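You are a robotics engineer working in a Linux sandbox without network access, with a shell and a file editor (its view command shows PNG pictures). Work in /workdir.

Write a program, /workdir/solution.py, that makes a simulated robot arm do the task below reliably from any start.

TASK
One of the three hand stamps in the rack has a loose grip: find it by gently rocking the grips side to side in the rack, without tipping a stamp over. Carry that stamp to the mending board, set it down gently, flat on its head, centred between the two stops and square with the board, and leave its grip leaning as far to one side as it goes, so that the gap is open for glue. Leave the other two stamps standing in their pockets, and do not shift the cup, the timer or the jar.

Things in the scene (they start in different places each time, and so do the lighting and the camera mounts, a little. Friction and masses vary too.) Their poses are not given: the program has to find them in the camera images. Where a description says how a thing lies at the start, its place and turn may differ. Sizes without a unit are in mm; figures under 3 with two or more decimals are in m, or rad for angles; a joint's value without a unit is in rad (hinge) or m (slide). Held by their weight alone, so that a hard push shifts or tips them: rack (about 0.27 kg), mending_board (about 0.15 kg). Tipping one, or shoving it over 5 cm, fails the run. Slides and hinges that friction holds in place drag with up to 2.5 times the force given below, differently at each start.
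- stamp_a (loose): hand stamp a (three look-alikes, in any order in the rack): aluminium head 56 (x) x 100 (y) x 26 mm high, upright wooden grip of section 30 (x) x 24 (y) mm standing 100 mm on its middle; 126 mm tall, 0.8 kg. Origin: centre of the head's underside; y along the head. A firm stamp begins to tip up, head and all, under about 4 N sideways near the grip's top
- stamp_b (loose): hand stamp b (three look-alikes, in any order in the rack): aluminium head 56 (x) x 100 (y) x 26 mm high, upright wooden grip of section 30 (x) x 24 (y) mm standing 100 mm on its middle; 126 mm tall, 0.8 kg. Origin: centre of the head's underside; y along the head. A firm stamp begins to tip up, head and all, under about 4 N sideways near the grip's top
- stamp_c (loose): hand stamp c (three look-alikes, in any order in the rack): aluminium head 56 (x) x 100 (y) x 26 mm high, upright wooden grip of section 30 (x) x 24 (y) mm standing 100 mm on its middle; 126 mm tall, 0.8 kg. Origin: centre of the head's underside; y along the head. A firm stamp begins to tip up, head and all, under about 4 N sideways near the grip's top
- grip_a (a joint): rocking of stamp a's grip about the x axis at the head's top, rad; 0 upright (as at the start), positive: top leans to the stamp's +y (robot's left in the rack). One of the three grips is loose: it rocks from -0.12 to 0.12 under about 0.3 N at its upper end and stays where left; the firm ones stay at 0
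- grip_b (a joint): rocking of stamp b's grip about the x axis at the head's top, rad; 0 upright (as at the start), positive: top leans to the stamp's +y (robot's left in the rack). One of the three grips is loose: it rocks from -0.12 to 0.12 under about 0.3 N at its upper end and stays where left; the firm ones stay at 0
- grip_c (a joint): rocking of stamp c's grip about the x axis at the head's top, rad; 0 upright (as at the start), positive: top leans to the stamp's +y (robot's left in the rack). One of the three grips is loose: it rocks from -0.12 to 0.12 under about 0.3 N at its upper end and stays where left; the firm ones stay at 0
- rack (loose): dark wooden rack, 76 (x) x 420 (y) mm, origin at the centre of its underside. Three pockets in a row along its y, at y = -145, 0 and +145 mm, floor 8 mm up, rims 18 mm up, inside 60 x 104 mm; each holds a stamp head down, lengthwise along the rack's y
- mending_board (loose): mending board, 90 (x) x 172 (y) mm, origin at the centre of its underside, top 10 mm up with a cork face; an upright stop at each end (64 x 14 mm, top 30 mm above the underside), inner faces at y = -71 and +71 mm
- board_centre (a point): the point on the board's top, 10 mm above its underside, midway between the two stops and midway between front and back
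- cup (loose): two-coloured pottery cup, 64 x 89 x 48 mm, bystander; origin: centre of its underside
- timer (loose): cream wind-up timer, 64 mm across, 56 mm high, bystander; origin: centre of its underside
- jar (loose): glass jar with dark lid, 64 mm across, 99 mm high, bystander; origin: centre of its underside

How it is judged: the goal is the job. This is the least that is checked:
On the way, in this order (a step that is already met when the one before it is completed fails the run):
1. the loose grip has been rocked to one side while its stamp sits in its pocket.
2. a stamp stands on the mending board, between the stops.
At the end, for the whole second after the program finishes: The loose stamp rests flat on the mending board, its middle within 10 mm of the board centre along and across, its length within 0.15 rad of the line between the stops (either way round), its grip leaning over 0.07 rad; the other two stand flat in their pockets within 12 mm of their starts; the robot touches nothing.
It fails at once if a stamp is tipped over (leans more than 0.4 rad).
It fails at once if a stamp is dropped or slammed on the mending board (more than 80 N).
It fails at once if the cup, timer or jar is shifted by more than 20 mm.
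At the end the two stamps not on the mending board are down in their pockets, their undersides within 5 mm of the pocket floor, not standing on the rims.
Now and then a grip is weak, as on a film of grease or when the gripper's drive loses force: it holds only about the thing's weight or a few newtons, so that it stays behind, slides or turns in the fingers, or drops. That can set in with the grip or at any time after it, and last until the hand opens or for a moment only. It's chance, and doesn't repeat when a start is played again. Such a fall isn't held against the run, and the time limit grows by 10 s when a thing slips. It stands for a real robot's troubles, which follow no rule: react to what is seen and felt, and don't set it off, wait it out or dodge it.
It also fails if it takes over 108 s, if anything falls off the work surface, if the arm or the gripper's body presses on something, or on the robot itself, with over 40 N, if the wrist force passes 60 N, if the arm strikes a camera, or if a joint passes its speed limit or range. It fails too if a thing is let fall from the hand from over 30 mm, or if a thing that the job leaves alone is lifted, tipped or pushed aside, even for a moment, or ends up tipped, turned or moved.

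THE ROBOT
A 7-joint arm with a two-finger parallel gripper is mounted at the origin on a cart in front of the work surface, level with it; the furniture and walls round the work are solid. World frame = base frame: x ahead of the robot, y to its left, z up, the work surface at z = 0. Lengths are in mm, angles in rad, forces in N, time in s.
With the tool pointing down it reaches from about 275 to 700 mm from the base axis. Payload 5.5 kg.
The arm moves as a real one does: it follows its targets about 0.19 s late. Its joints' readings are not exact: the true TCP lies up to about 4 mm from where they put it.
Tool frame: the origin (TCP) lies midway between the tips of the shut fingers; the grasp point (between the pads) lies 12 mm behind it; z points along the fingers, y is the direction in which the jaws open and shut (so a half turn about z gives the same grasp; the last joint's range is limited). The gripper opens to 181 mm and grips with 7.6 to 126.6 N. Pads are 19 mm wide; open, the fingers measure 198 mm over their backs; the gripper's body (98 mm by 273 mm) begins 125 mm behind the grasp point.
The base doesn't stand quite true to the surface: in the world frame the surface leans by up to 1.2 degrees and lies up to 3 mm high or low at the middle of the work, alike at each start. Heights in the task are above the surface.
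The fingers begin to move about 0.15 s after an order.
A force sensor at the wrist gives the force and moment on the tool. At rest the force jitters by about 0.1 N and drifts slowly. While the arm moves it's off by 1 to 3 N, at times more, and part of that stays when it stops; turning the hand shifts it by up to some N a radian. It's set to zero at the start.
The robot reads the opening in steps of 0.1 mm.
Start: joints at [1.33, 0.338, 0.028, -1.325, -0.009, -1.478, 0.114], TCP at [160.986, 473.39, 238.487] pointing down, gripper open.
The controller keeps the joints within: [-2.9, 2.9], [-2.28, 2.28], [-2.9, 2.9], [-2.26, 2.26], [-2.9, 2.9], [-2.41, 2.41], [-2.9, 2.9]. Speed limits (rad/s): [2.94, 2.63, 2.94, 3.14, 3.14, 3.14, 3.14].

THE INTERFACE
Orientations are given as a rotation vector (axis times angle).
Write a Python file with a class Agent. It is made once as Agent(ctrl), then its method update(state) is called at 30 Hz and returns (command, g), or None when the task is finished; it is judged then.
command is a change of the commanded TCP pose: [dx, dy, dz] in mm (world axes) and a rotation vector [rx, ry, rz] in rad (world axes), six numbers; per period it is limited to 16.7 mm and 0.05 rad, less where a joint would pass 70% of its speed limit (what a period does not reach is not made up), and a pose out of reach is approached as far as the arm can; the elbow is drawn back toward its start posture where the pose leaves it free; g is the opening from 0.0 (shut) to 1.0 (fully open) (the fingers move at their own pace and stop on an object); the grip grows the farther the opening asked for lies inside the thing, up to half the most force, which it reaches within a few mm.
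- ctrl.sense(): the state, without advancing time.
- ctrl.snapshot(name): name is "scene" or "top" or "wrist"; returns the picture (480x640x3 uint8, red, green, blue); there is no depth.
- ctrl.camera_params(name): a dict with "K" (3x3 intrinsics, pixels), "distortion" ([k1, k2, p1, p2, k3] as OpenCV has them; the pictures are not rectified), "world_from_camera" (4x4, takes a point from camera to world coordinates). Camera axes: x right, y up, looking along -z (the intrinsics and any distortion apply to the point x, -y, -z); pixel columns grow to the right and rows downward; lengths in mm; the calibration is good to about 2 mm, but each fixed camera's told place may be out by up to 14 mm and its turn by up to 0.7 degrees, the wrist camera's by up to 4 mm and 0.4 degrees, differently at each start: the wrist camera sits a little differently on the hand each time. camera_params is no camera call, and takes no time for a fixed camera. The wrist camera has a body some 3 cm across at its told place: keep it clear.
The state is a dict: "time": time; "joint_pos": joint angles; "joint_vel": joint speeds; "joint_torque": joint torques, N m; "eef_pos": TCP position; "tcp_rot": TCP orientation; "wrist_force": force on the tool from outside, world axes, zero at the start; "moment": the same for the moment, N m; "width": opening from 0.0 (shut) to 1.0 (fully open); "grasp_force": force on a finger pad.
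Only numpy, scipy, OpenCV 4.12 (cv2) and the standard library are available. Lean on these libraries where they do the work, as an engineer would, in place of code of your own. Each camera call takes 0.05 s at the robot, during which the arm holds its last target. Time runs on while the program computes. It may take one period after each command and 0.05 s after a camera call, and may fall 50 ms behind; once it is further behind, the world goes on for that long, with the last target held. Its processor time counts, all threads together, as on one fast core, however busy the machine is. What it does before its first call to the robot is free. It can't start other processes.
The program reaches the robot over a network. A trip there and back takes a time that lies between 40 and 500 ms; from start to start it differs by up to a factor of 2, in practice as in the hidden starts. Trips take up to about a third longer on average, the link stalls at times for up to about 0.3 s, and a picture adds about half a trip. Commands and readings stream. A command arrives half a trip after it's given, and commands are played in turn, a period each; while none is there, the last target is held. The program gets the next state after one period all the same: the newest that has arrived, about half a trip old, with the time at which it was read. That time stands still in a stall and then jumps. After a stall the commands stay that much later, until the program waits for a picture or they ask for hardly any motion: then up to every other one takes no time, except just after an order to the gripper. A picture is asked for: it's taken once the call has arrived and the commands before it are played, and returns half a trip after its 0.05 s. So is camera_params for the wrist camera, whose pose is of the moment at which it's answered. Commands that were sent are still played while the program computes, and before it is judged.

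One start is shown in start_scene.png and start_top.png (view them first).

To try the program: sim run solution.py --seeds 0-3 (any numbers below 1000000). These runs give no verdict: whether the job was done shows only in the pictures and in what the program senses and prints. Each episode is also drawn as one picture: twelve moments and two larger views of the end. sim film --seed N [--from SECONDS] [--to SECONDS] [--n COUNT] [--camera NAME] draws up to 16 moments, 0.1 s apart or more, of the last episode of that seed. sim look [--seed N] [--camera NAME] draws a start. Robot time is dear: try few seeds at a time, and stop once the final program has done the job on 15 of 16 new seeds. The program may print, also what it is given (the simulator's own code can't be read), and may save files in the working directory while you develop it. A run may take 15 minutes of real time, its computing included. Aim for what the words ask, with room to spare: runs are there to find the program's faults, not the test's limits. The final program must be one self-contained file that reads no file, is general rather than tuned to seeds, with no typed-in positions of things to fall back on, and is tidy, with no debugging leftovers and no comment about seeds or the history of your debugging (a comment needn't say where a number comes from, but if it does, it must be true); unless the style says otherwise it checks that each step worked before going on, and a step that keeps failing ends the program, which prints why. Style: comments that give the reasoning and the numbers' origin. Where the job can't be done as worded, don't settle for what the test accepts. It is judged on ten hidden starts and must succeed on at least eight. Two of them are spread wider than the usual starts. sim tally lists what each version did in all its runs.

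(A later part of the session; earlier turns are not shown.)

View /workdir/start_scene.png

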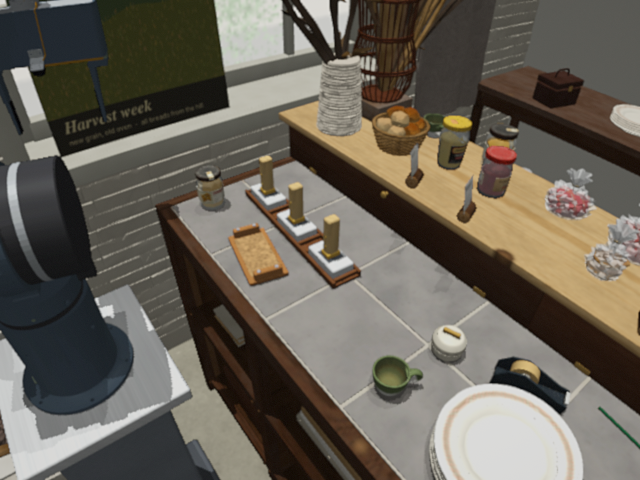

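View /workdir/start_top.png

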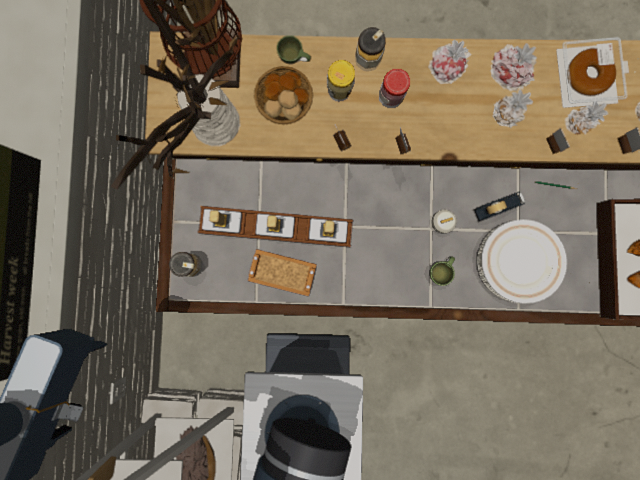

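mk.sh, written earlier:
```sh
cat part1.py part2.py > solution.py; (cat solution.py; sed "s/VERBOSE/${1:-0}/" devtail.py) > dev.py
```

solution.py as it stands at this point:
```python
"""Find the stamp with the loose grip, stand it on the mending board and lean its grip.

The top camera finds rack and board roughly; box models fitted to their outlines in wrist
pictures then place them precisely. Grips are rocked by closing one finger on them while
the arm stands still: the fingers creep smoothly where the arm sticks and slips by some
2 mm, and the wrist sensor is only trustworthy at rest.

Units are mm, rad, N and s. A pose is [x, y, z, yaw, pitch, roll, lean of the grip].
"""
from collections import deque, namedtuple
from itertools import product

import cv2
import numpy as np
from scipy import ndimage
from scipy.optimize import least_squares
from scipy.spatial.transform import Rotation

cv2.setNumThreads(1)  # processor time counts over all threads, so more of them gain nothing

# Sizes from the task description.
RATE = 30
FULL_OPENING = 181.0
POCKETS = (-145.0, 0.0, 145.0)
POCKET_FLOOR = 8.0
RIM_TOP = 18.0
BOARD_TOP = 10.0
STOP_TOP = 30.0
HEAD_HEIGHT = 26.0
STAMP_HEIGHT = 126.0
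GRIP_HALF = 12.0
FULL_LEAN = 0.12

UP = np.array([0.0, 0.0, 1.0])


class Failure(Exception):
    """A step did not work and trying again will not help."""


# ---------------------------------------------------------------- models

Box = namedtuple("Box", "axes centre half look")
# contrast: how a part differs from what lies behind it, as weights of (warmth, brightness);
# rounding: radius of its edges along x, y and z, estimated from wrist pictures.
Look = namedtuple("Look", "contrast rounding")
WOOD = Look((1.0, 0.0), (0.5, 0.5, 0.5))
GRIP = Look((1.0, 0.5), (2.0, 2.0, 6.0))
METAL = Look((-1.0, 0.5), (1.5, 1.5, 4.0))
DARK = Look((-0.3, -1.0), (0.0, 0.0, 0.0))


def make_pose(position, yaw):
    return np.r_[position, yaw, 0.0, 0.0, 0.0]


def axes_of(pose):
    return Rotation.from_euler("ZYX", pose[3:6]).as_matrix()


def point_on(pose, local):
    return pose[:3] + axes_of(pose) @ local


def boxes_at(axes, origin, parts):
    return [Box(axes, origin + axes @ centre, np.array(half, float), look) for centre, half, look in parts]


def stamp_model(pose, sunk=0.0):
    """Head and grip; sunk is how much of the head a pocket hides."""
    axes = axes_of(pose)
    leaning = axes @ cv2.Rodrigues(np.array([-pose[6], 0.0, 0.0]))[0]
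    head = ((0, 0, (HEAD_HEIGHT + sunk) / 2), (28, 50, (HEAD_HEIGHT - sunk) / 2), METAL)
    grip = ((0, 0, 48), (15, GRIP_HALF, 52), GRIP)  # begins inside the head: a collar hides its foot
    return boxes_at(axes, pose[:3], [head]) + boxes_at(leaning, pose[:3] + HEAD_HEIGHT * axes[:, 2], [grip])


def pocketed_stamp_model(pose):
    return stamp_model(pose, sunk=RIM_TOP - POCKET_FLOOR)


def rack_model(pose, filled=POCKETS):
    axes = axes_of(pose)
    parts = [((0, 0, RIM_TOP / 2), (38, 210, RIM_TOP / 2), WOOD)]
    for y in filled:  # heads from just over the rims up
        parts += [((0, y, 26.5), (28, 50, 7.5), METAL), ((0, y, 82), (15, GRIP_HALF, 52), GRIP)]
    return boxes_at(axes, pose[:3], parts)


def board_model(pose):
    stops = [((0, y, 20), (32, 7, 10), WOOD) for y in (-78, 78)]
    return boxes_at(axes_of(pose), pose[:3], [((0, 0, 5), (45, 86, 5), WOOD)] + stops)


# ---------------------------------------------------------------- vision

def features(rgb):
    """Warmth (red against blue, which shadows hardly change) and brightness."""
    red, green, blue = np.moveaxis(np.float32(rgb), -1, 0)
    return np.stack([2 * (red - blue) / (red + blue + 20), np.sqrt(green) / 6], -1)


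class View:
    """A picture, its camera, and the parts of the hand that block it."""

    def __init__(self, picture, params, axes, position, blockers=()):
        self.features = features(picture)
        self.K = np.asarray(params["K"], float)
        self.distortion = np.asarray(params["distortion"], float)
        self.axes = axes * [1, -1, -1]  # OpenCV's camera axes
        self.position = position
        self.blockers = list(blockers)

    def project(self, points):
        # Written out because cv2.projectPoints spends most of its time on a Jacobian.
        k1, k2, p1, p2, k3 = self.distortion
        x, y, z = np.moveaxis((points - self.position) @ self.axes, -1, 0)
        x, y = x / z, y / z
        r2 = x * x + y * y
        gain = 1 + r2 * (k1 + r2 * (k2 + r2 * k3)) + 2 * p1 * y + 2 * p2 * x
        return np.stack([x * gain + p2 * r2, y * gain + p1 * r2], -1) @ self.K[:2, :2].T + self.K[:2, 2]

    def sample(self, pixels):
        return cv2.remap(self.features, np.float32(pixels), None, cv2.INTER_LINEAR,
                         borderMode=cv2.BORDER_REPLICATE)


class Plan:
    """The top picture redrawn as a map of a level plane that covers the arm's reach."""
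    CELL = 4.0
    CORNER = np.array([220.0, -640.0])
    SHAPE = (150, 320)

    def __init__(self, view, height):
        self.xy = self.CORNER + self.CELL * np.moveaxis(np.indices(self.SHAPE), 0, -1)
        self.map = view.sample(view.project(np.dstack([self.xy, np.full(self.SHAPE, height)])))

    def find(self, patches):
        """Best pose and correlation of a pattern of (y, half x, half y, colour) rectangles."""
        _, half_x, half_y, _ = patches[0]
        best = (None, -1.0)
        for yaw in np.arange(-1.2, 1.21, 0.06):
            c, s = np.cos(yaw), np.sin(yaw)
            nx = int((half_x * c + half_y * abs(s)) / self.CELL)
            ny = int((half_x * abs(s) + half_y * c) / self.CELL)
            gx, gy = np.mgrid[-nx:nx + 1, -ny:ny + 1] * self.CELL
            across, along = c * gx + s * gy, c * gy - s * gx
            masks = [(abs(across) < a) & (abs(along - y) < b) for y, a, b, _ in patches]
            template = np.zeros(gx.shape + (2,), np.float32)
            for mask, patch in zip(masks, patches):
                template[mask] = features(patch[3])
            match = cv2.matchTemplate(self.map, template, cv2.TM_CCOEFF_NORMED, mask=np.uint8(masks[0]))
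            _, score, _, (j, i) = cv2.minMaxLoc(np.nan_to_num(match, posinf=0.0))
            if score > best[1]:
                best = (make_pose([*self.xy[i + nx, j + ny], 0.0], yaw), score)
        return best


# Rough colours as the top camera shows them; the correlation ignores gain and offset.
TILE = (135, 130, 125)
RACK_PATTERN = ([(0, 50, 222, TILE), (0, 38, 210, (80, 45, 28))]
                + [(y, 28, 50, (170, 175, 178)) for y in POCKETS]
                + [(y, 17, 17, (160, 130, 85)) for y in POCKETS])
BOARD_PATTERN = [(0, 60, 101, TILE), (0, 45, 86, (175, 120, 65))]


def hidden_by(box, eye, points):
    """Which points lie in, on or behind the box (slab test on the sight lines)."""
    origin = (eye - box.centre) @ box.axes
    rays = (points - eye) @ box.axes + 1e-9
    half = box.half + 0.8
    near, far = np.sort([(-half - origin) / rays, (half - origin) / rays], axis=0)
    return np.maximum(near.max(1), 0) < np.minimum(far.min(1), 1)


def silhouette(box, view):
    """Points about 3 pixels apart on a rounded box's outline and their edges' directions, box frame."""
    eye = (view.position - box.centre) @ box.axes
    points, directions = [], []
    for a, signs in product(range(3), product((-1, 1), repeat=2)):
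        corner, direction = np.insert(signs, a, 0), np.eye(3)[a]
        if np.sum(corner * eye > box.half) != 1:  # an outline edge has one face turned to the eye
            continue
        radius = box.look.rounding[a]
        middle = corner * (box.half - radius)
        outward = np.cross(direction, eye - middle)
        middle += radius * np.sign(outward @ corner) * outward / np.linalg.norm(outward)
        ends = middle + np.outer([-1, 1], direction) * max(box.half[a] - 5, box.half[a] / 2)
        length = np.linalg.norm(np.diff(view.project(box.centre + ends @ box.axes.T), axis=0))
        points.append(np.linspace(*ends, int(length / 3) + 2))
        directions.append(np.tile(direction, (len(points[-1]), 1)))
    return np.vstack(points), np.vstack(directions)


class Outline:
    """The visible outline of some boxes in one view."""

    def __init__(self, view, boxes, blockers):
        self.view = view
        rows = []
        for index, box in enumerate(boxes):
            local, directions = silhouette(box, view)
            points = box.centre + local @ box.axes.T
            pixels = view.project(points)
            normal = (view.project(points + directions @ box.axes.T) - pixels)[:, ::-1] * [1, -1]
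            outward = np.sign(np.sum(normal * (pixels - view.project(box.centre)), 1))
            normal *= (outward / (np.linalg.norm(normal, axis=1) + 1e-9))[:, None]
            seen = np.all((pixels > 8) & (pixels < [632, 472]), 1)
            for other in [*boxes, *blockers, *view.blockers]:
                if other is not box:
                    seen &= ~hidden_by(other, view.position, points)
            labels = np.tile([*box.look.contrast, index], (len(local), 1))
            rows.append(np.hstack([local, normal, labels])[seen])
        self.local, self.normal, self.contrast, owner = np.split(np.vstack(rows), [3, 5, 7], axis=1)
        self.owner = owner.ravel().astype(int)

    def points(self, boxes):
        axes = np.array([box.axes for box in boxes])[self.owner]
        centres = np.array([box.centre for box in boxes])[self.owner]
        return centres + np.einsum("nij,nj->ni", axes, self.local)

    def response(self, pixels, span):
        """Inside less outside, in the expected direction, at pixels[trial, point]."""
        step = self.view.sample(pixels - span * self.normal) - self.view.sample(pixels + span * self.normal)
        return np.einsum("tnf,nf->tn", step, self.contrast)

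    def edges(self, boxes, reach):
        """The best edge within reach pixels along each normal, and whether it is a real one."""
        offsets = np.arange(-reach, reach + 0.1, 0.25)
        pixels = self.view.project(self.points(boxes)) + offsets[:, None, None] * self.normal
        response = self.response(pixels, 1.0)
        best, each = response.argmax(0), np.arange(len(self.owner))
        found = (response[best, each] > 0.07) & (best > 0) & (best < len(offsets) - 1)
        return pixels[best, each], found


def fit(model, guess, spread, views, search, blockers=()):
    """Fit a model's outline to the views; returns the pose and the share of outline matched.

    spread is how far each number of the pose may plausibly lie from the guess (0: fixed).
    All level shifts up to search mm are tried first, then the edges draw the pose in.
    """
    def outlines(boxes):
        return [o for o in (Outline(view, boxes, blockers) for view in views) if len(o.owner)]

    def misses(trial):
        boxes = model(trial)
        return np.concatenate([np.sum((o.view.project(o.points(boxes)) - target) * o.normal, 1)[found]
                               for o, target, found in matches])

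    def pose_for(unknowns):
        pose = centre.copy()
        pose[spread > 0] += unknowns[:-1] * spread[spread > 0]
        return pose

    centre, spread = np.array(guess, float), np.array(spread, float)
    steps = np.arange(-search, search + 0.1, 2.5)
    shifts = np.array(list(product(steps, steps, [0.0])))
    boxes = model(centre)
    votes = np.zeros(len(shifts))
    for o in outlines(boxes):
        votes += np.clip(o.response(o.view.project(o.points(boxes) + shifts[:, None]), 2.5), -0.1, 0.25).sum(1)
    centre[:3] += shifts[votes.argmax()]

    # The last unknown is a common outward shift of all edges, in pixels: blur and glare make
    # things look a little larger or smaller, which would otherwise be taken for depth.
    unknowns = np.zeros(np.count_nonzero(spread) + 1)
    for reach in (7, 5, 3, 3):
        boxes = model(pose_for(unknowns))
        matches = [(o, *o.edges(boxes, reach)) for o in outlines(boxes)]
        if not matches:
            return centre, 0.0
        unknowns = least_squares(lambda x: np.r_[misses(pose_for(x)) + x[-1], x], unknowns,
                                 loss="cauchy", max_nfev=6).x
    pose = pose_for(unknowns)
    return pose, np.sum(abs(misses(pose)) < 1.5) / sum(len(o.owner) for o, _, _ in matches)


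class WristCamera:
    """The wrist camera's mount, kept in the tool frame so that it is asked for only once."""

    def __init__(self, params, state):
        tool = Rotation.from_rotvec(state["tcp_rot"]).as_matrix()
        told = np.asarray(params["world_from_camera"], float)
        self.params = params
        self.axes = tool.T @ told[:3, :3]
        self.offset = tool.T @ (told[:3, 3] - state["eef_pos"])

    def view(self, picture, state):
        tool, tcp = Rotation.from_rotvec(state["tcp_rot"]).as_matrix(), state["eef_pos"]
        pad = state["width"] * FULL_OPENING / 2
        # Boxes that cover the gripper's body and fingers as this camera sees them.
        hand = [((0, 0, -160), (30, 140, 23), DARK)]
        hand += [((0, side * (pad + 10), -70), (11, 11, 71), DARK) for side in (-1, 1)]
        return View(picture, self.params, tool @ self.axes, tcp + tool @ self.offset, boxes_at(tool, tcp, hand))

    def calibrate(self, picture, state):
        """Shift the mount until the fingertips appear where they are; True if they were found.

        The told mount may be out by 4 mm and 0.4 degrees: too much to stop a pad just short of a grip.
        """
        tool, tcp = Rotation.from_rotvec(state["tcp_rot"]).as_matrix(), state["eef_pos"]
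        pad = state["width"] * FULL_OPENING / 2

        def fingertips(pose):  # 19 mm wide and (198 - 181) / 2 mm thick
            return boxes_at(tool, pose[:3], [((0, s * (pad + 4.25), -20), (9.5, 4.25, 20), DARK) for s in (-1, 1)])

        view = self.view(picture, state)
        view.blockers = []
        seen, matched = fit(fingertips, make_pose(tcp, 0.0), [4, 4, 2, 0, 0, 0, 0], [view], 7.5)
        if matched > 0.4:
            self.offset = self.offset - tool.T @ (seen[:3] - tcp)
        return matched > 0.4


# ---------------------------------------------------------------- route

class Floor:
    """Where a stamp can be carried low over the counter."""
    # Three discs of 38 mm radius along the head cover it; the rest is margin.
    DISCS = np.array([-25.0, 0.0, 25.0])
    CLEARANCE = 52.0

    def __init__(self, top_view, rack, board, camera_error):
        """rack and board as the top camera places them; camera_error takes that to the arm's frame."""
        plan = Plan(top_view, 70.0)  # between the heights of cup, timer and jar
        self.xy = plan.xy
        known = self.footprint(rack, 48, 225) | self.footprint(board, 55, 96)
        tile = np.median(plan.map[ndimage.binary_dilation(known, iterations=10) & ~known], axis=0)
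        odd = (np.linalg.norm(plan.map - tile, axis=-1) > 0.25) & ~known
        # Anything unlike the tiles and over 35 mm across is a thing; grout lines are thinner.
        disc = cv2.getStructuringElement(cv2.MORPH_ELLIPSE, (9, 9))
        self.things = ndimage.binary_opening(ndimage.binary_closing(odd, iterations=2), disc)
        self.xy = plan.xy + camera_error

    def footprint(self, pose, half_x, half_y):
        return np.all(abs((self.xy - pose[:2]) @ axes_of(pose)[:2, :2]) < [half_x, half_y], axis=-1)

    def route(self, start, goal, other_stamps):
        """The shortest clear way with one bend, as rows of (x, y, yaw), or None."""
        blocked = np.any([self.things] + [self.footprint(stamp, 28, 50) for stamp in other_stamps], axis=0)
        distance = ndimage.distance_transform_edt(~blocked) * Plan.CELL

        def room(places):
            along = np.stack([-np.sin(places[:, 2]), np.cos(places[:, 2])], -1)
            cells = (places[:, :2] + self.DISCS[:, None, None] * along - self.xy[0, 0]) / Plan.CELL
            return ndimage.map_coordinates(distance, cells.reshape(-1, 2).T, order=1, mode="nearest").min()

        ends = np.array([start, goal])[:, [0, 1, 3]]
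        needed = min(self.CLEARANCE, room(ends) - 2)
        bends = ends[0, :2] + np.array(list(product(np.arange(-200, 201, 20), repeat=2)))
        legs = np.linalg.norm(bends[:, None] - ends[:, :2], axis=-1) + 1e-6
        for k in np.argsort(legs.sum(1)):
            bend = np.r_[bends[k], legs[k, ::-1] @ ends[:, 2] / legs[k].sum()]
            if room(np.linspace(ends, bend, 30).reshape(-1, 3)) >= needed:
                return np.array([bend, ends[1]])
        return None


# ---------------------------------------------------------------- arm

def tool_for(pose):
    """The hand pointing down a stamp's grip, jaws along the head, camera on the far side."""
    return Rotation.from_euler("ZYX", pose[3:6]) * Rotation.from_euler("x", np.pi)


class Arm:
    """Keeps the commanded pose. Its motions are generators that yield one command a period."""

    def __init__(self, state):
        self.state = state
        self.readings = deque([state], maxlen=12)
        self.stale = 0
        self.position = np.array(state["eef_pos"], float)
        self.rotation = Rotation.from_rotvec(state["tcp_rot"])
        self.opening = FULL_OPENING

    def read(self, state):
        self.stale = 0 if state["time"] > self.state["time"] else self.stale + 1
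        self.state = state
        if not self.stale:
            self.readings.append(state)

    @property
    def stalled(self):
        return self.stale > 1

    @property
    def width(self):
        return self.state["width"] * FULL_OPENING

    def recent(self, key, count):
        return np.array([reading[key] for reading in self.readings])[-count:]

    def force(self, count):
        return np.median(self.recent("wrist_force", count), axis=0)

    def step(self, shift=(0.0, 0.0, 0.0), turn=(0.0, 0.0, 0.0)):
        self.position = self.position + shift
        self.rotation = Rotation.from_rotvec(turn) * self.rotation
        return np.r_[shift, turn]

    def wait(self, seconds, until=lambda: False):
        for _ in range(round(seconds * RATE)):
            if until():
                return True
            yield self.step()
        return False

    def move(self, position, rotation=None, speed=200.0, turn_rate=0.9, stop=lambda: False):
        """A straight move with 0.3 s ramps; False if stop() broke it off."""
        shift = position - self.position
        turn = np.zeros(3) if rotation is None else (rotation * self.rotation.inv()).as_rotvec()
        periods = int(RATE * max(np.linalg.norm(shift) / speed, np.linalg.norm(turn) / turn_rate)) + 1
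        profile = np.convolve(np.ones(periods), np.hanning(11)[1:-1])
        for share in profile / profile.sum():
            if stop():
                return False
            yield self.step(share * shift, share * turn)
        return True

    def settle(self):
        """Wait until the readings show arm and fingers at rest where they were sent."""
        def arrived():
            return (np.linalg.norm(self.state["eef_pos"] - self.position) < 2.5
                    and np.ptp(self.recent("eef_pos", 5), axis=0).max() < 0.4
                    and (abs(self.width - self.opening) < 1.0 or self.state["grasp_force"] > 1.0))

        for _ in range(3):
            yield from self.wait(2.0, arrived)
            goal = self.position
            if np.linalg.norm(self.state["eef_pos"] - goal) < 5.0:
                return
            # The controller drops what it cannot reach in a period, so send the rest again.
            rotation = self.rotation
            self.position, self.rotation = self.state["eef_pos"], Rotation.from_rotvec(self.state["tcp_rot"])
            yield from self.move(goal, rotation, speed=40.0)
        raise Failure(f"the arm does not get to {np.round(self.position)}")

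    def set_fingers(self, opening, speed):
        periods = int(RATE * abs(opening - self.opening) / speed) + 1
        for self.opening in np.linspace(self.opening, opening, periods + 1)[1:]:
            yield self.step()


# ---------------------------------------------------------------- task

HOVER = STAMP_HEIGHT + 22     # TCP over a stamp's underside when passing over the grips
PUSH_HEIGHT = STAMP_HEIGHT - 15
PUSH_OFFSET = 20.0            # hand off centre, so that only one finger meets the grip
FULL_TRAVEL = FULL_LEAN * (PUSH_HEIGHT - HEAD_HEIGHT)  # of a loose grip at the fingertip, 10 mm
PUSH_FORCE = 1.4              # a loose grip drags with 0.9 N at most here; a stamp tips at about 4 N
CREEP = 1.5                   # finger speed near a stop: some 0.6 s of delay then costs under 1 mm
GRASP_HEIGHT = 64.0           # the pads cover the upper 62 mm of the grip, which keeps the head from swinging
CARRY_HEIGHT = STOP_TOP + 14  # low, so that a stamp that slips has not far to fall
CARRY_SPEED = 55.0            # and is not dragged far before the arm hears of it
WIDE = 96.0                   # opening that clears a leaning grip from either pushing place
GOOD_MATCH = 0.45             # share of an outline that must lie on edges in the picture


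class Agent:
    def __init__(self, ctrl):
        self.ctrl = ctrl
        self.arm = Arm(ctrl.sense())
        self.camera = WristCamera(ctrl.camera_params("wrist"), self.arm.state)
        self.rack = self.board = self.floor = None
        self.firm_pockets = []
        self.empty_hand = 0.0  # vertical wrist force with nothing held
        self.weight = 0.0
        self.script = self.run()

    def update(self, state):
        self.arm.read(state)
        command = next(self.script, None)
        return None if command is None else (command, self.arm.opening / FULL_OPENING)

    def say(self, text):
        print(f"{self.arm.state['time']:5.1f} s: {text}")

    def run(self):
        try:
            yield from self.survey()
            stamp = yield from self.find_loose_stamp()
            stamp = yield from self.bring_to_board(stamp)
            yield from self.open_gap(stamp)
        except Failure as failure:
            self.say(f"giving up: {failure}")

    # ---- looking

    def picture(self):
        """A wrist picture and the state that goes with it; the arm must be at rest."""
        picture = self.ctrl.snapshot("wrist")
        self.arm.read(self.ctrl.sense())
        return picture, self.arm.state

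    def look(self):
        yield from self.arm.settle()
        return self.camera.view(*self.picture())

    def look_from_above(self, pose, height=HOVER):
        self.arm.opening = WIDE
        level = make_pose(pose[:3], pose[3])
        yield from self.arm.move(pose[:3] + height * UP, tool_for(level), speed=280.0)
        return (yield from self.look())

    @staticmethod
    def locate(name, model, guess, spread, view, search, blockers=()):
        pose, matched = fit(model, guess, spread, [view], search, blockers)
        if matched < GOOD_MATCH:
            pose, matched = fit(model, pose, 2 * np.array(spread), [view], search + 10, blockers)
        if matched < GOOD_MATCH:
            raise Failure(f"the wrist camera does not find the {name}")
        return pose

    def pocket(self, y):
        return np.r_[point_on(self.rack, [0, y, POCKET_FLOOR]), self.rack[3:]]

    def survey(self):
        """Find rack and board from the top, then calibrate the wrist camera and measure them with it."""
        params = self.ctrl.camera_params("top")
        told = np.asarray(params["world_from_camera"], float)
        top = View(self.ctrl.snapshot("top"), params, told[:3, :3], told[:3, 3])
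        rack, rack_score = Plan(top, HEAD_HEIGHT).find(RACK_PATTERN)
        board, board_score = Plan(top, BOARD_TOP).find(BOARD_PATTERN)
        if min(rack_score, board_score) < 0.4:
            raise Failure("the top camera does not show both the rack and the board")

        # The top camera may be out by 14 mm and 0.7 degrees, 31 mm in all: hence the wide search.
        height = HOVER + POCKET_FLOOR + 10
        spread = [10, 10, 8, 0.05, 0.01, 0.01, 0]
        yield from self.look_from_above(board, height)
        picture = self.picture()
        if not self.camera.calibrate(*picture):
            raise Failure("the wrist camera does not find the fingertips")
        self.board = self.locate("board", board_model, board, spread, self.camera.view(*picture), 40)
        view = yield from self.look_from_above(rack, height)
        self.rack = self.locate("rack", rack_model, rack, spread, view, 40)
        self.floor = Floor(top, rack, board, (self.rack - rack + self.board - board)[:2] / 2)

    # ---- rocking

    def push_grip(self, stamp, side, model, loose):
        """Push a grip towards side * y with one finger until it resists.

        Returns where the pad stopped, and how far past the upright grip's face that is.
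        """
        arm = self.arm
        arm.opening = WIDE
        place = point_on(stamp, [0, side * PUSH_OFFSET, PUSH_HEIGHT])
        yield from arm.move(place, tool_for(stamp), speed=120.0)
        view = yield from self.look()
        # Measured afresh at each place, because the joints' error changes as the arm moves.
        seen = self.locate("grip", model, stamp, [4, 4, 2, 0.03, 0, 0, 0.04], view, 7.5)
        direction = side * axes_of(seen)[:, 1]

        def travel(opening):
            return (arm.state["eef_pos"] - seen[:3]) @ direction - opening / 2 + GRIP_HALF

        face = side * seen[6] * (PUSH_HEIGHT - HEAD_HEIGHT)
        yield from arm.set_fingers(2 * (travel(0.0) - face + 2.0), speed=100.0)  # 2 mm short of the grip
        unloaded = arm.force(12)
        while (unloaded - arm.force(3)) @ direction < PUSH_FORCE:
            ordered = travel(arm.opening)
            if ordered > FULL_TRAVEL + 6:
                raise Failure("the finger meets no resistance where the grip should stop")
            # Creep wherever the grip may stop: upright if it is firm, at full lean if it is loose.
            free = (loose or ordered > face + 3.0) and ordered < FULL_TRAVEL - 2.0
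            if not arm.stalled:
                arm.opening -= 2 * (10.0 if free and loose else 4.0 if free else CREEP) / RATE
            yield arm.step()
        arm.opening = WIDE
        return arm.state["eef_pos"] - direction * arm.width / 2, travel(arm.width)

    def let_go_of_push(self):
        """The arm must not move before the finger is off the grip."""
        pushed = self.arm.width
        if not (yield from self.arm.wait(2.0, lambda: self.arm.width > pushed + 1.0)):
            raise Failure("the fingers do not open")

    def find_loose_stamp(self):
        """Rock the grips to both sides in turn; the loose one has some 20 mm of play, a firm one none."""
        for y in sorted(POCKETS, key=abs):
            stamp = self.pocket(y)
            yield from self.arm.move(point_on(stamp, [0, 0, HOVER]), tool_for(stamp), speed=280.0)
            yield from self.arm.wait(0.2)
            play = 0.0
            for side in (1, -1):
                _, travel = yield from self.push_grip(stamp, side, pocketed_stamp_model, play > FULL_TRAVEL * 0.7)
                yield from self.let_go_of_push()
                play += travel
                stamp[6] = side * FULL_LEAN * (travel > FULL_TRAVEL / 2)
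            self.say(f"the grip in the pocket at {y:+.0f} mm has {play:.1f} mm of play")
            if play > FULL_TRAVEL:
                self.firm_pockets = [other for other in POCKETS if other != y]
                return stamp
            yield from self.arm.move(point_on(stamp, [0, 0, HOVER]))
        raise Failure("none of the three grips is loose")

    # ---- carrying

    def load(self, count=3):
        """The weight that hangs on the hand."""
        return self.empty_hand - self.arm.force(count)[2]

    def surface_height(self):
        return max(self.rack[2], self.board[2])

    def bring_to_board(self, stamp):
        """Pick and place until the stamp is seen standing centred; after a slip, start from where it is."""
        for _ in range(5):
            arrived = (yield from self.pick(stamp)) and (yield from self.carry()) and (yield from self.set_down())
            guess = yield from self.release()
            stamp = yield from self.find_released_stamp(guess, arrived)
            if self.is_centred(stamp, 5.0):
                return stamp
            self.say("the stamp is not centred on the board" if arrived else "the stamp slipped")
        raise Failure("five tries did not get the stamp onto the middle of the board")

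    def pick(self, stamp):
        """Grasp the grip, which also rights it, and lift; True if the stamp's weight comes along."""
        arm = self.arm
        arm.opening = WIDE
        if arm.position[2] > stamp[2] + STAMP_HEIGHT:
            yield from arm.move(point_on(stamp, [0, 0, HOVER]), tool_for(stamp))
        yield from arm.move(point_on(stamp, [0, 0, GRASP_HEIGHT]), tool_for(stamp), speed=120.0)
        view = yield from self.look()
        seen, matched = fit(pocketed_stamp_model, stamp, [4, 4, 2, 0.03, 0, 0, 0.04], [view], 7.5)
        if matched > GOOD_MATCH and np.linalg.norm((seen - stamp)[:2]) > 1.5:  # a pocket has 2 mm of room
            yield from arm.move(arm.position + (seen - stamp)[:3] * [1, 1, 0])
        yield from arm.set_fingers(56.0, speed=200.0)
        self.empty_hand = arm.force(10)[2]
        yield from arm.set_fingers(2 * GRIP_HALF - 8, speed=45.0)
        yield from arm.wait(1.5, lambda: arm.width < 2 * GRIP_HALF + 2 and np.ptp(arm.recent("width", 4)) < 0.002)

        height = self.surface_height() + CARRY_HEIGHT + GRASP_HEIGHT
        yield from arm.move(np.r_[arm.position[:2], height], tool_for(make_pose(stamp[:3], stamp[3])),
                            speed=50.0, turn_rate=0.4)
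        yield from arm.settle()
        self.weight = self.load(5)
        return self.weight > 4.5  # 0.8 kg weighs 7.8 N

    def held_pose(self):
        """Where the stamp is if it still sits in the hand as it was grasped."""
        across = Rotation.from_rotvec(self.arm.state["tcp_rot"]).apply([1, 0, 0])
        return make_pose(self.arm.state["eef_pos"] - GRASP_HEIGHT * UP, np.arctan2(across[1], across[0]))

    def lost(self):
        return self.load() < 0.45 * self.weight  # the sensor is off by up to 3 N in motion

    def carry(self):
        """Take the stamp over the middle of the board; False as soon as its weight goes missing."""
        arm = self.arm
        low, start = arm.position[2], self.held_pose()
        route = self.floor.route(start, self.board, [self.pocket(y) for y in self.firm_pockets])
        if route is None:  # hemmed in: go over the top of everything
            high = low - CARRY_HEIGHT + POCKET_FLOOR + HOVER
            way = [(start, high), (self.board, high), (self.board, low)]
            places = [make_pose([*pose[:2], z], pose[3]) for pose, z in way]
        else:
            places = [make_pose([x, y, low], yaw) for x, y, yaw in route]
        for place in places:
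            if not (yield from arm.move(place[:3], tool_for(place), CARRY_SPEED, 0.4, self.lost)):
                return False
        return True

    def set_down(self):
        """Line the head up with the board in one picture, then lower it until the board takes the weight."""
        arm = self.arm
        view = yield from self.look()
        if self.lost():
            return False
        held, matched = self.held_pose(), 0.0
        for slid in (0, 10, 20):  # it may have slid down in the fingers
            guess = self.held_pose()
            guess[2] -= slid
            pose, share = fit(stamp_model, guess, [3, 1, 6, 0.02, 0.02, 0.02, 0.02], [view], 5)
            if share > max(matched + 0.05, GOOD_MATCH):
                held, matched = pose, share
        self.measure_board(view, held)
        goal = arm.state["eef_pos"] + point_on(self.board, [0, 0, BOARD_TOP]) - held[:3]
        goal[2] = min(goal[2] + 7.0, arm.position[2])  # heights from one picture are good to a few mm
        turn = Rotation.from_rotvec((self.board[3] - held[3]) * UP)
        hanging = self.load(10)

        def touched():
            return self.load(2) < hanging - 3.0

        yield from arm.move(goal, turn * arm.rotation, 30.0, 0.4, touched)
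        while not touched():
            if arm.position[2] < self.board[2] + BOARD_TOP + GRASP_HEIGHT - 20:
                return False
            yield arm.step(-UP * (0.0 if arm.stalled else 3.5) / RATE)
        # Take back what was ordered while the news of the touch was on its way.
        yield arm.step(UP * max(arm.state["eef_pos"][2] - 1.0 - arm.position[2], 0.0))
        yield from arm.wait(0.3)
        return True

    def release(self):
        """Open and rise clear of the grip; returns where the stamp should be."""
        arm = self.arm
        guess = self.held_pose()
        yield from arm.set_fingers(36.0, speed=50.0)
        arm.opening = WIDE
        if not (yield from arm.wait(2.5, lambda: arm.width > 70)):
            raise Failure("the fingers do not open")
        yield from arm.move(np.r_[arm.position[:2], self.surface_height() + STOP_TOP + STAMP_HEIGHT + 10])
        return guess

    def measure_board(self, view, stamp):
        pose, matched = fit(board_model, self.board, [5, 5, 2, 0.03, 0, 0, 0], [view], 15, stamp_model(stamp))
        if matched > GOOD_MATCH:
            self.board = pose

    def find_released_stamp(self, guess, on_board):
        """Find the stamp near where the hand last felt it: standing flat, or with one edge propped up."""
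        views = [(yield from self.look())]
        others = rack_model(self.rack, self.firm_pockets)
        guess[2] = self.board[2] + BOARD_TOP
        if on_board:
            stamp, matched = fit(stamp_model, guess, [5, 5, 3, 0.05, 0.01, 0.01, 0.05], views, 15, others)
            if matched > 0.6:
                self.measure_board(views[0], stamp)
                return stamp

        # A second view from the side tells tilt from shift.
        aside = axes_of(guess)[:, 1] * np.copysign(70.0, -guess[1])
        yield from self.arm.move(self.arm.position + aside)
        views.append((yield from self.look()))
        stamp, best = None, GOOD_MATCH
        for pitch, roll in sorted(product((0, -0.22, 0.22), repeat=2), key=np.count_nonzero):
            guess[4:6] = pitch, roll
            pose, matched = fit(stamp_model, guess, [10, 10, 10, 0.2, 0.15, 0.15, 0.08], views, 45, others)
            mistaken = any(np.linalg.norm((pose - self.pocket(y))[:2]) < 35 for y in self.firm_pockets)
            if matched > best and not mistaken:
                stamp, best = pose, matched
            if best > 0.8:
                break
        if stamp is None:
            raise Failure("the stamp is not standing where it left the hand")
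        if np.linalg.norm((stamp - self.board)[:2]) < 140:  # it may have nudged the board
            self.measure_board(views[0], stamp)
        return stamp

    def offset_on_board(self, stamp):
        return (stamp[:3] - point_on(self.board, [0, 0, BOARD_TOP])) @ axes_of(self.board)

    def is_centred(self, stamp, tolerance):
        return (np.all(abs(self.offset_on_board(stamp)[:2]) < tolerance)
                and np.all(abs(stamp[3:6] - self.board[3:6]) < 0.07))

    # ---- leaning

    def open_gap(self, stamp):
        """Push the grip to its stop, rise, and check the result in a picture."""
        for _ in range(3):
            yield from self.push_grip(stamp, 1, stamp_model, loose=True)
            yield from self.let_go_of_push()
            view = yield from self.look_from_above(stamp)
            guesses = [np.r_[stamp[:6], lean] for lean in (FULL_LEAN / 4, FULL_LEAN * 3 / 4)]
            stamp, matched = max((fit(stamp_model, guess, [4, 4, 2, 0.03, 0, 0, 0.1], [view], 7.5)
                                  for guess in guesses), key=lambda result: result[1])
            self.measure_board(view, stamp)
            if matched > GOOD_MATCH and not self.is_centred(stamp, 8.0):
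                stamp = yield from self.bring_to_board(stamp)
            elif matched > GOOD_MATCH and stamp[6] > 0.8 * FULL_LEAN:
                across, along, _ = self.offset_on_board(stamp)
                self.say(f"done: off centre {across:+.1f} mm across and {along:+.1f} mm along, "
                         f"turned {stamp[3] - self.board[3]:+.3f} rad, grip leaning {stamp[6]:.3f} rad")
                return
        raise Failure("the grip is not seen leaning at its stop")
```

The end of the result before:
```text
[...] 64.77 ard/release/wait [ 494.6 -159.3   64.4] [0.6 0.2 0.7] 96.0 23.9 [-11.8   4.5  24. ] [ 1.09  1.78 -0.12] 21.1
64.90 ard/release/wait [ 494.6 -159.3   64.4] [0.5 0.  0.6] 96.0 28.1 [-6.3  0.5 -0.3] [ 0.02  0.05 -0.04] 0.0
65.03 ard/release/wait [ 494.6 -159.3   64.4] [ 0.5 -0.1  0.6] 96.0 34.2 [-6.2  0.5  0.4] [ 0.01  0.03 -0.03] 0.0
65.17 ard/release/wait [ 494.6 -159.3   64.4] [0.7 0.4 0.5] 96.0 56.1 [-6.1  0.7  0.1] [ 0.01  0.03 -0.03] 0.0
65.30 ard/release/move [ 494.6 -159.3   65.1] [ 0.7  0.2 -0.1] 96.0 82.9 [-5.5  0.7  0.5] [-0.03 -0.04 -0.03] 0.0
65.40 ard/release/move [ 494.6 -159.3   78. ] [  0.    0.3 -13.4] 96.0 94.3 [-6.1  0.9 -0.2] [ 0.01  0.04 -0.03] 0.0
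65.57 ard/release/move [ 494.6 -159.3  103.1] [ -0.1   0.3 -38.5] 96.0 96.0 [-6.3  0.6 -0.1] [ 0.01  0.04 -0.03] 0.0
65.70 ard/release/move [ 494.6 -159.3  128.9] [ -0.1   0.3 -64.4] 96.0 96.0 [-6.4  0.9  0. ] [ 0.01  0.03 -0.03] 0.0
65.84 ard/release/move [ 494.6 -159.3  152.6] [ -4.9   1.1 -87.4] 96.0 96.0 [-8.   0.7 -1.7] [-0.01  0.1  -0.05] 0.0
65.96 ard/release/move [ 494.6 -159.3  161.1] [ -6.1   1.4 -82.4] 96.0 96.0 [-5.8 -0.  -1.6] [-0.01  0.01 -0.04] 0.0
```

```bash
cd /workdir; python3 - <<'E'
s=open('part2.py').read()
def rep(a,b):
    global s
    assert s.count(a)==1,a
    s=s.replace(a,b)
a=s.index('        unloaded = arm.force(12)'); b=s.index('    def find_loose_stamp')
s=s[:a]+'''        # The moment tells the push about five times more finely than the force does.
        per_newton = np.cross(UP, direction) / SENSOR_LEVER
        unloaded = np.median(arm.recent("moment", 12) @ per_newton)
        limit, strongest = FULL_TRAVEL + 2.5, 0.0
        for _ in range(15 * RATE):
            push = np.median(arm.recent("moment", 3) @ per_newton) - unloaded
            strongest = max(strongest, push)
            if push > PUSH_FORCE or travel(arm.width) > limit - 0.3:
                break
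            # Creep wherever the grip may stop: upright if it is firm, at full lean if it is loose.
            ordered = travel(arm.opening)
            free = (loose or ordered > face + 3.0) and ordered < FULL_TRAVEL - 2.0
            if ordered < limit and not arm.stalled:
                arm.opening -= 2 * (10.0 if free and loose else 4.0 if free else CREEP) / RATE
            yield arm.step()

        pushed, reached = arm.width, travel(arm.width)
        arm.opening = WIDE
        if not (yield from arm.wait(2.0, lambda: arm.width > pushed + 1.0)):  # off the grip before the arm moves
            raise Failure("the fingers do not open")
        if strongest < 0.15:
            raise Failure("the finger does not meet the grip")
        return reached

'''+s[b:]
rep("Returns where the pad stopped, and how far past the upright grip's face that is.","Returns how far the fingertip got past the place of the upright grip's face.")
rep("""                _, travel = yield from self.push_grip(stamp, side, pocketed_stamp_model, play > FULL_TRAVEL * 0.7)
                yield from self.let_go_of_push()
""","""                travel = yield from self.push_grip(stamp, side, pocketed_stamp_model, loose=stamp[6] != 0)
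""")
rep("            yield from self.let_go_of_push()\n","")
rep("CREEP = 1.5 ","SENSOR_LEVER = 0.27           # m from fingertip to wrist sensor, measured as moment over force\nCREEP = 1.5 ")
rep("""    def look_from_above(self, pose, height=HOVER):
""","""    def hover(self, pose, height=HOVER):
""")
rep("""speed=280.0)
        return (yield from self.look())
""","""speed=280.0)
""")
rep("""        yield from self.look_from_above(board, height)
""","""        yield from self.hover(board, height)
        yield from self.arm.settle()
""")
rep("        view = yield from self.look_from_above(rack, height)\n","        yield from self.hover(rack, height)\n        view = yield from self.look()\n")
rep("            view = yield from self.look_from_above(stamp)\n","            yield from self.hover(stamp)\n            view = yield from self.look()\n")
rep("yield from self.arm.move(point_on(stamp, [0, 0, HOVER]), tool_for(stamp), speed=280.0)","yield from self.hover(stamp)")
rep("goal[2] + 7.0","goal[2] + 5.5")
rep("hanging - 3.0","hanging - 2.5")
rep("else 3.5) / RATE)","else LANDING_SPEED) / RATE)")
rep("WIDE = 96.0 ","LANDING_SPEED = 2.0           # the arm presses with about 25 N for each mm it is sent too far\nWIDE = 96.0 ")
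rep('[2] - 1.0 - arm.position[2]','[2] - 0.3 - arm.position[2]')
rep("        self.xy = plan.xy + camera_error\n","        self.xy = plan.xy + camera_error\n")
open('part2.py','w').write(s)
E
cat > st.py <<'E'
import pickle,sys,numpy as np,itertools
for f in sys.argv[1:]:
    D=pickle.load(open(f,'rb'));L=D['log'];o=[]
    for k,g in itertools.groupby(range(len(L)),lambda i:L[i][0].split('/')[-1]):
        g=list(g)
        if k=='push_grip':
            M=np.array([l[3]['moment'] for l in L[g[0]:g[-1]+18]]);m=np.linalg.norm((M-M[0])[:,:2],axis=1)/.27;o.append('p%.1f/%.1f'%(np.median(m[len(g)//2:len(g)]),m.max()))
        if k=='set_down':
            F=np.array([l[3]['wrist_force'][2] for l in L[g[0]:g[-1]+35]]);o.append('DOWN %.1fmm %.0fN'%(L[g[0]][1][2]-L[g[-1]][1][2],F.max()-F[0]))
    print(f,*o)
E
sh mk.sh 0; sim run dev.py --seeds 2-7; python3 st.py $(ls -tr d/r_*)
```

```text
seed 2: ran (48.45 s, 1.68 s of it while the program computed)
  peaks (forces smoothed over 0.04 s; joint_speed as a share of its limit): {'wrist_N': 3.4, 'joint_speed': 0.27}
  printed:
     22.0 s: the grip in the pocket at +0 mm has 1.4 mm of play
     33.2 s: the grip in the pocket at -145 mm has 0.4 mm of play
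       fit 46.2 pocketed_stamp_model [599.477 170.859  -7.792  -0.142   0.003  -0.009   0.148] 0.25
       fit 46.2 pocketed_stamp_model [599.006 170.879  -9.655  -0.143   0.003  -0.009   0.079] 0.15
     46.9 s: giving up: the wrist camera does not find the grip
    d/r_4173_13940.pkl
seed 3: ran (56.18 s, 1.48 s of it while the program computed)
  peaks (forces smoothed over 0.04 s; joint_speed as a share of its limit): {'wrist_N': 17.99, 'joint_speed': 0.21}
  printed:
     26.0 s: the grip in the pocket at +0 mm has 20.9 mm of play
     54.5 s: done: off centre -0.3 mm across and +1.6 mm along, turned +0.002 rad, grip leaning 0.117 rad
    d/r_4317_13873.pkl
seed 4: ran (76.67 s, 1.86 s of it while the program computed)
  peaks (forces smoothed over 0.04 s; joint_speed as a share of its limit): {'wrist_N': 15.43, 'joint_speed': 0.3}
  printed:
     17.9 s: the grip in the pocket at +0 mm has -0.2 mm of play
     27.7 s: the grip in the pocket at -145 mm has 0.9 mm of play
     44.2 s: the grip in the pocket at +145 mm has 17.4 mm of play
     75.1 s: done: off centre +0.9 mm across and +0.0 mm along, turned -0.005 rad, grip leaning 0.108 rad
    d/r_4282_13493.pkl
seed 5: ran (63.29 s, 1.71 s of it while the program computed)
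  peaks (forces smoothed over 0.04 s; joint_speed as a share of its limit): {'wrist_N': 11.26, 'joint_speed': 0.21}
  printed:
     18.0 s: the grip in the pocket at +0 mm has -0.5 mm of play
     33.0 s: the grip in the pocket at -145 mm has 19.1 mm of play
       fit 34.5 pocketed_stamp_model [ 458.584 -140.496   -3.736   -0.453    0.005   -0.012   -0.092] 0.34
     61.7 s: done: off centre +1.2 mm across and +0.9 mm along, turned -0.009 rad, grip leaning 0.115 rad
    d/r_4049_13815.pkl
seed 6: ran (75.92 s, 1.6 s of it while the program computed)
  peaks (forces smoothed over 0.04 s; joint_speed as a share of its limit): {'wrist_N': 9.57, 'joint_speed': 0.19}
  printed:
     20.4 s: the grip in the pocket at +0 mm has 1.2 mm of play
     30.5 s: the grip in the pocket at -145 mm has -1.1 mm of play
     48.1 s: the grip in the pocket at +145 mm has 20.5 mm of play
     74.2 s: done: off centre +2.2 mm across and +1.4 mm along, turned +0.001 rad, grip leaning 0.116 rad
    d/r_4091_13882.pkl
seed 7: ran (56.12 s, 1.52 s of it while the program computed)
  peaks (forces smoothed over 0.04 s; joint_speed as a share of its limit): {'wrist_N': 17.46, 'joint_speed': 0.25}
  printed:
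       fit 11.2 pocketed_stamp_model [580.92  -29.082  -5.313   0.015   0.009  -0.014   0.006] 0.36
     25.1 s: the grip in the pocket at +0 mm has 18.5 mm of play
     54.5 s: done: off centre +0.7 mm across and +1.2 mm along, turned -0.006 rad, grip leaning 0.122 rad
    d/r_4236_13549.pkl
seed 2 drawn, picture: /workdir/pics/film_9_2.png
seed 3 drawn, picture: /workdir/pics/film_9_3.png
seed 4 drawn, picture: /workdir/pics/film_9_4.png
seed 5 drawn, picture: /workdir/pics/film_9_5.png
seed 6 drawn, picture: /workdir/pics/film_9_6.png
seed 7 drawn, picture: /workdir/pics/film_9_7.png
6 run
d/r_4243_13561.pkl p0.0/1.8 p0.0/2.6 p0.0/2.3 p0.0/2.1 p0.7/2.4 p0.7/2.8 DOWN 9.2mm 37N p0.6/2.6
d/r_4173_13940.pkl p0.0/2.1 p0.0/1.9 p0.0/2.6 p0.0/3.0 p0.4/2.0
d/r_4317_13873.pkl p0.7/2.2 p0.8/1.6 DOWN 5.1mm 25N p0.7/2.0
d/r_4049_13815.pkl p0.0/2.1 p0.0/3.4 p0.6/2.0 p0.7/3.4 DOWN 7.0mm 20N p0.6/2.4
d/r_4282_13493.pkl p0.0/1.8 p0.1/2.5 p0.0/1.7 p0.0/2.7 p0.8/2.4 p0.8/2.3 DOWN 7.3mm 23N p0.6/2.1
d/r_4236_13549.pkl p0.6/1.8 p0.6/1.8 DOWN 7.8mm 25N p0.5/1.6
d/r_4091_13882.pkl p0.1/2.6 p0.0/4.1 p0.0/2.2 p0.0/3.3 p0.6/2.5 p0.6/2.6 DOWN 6.0mm 18N p0.5/3.7
```

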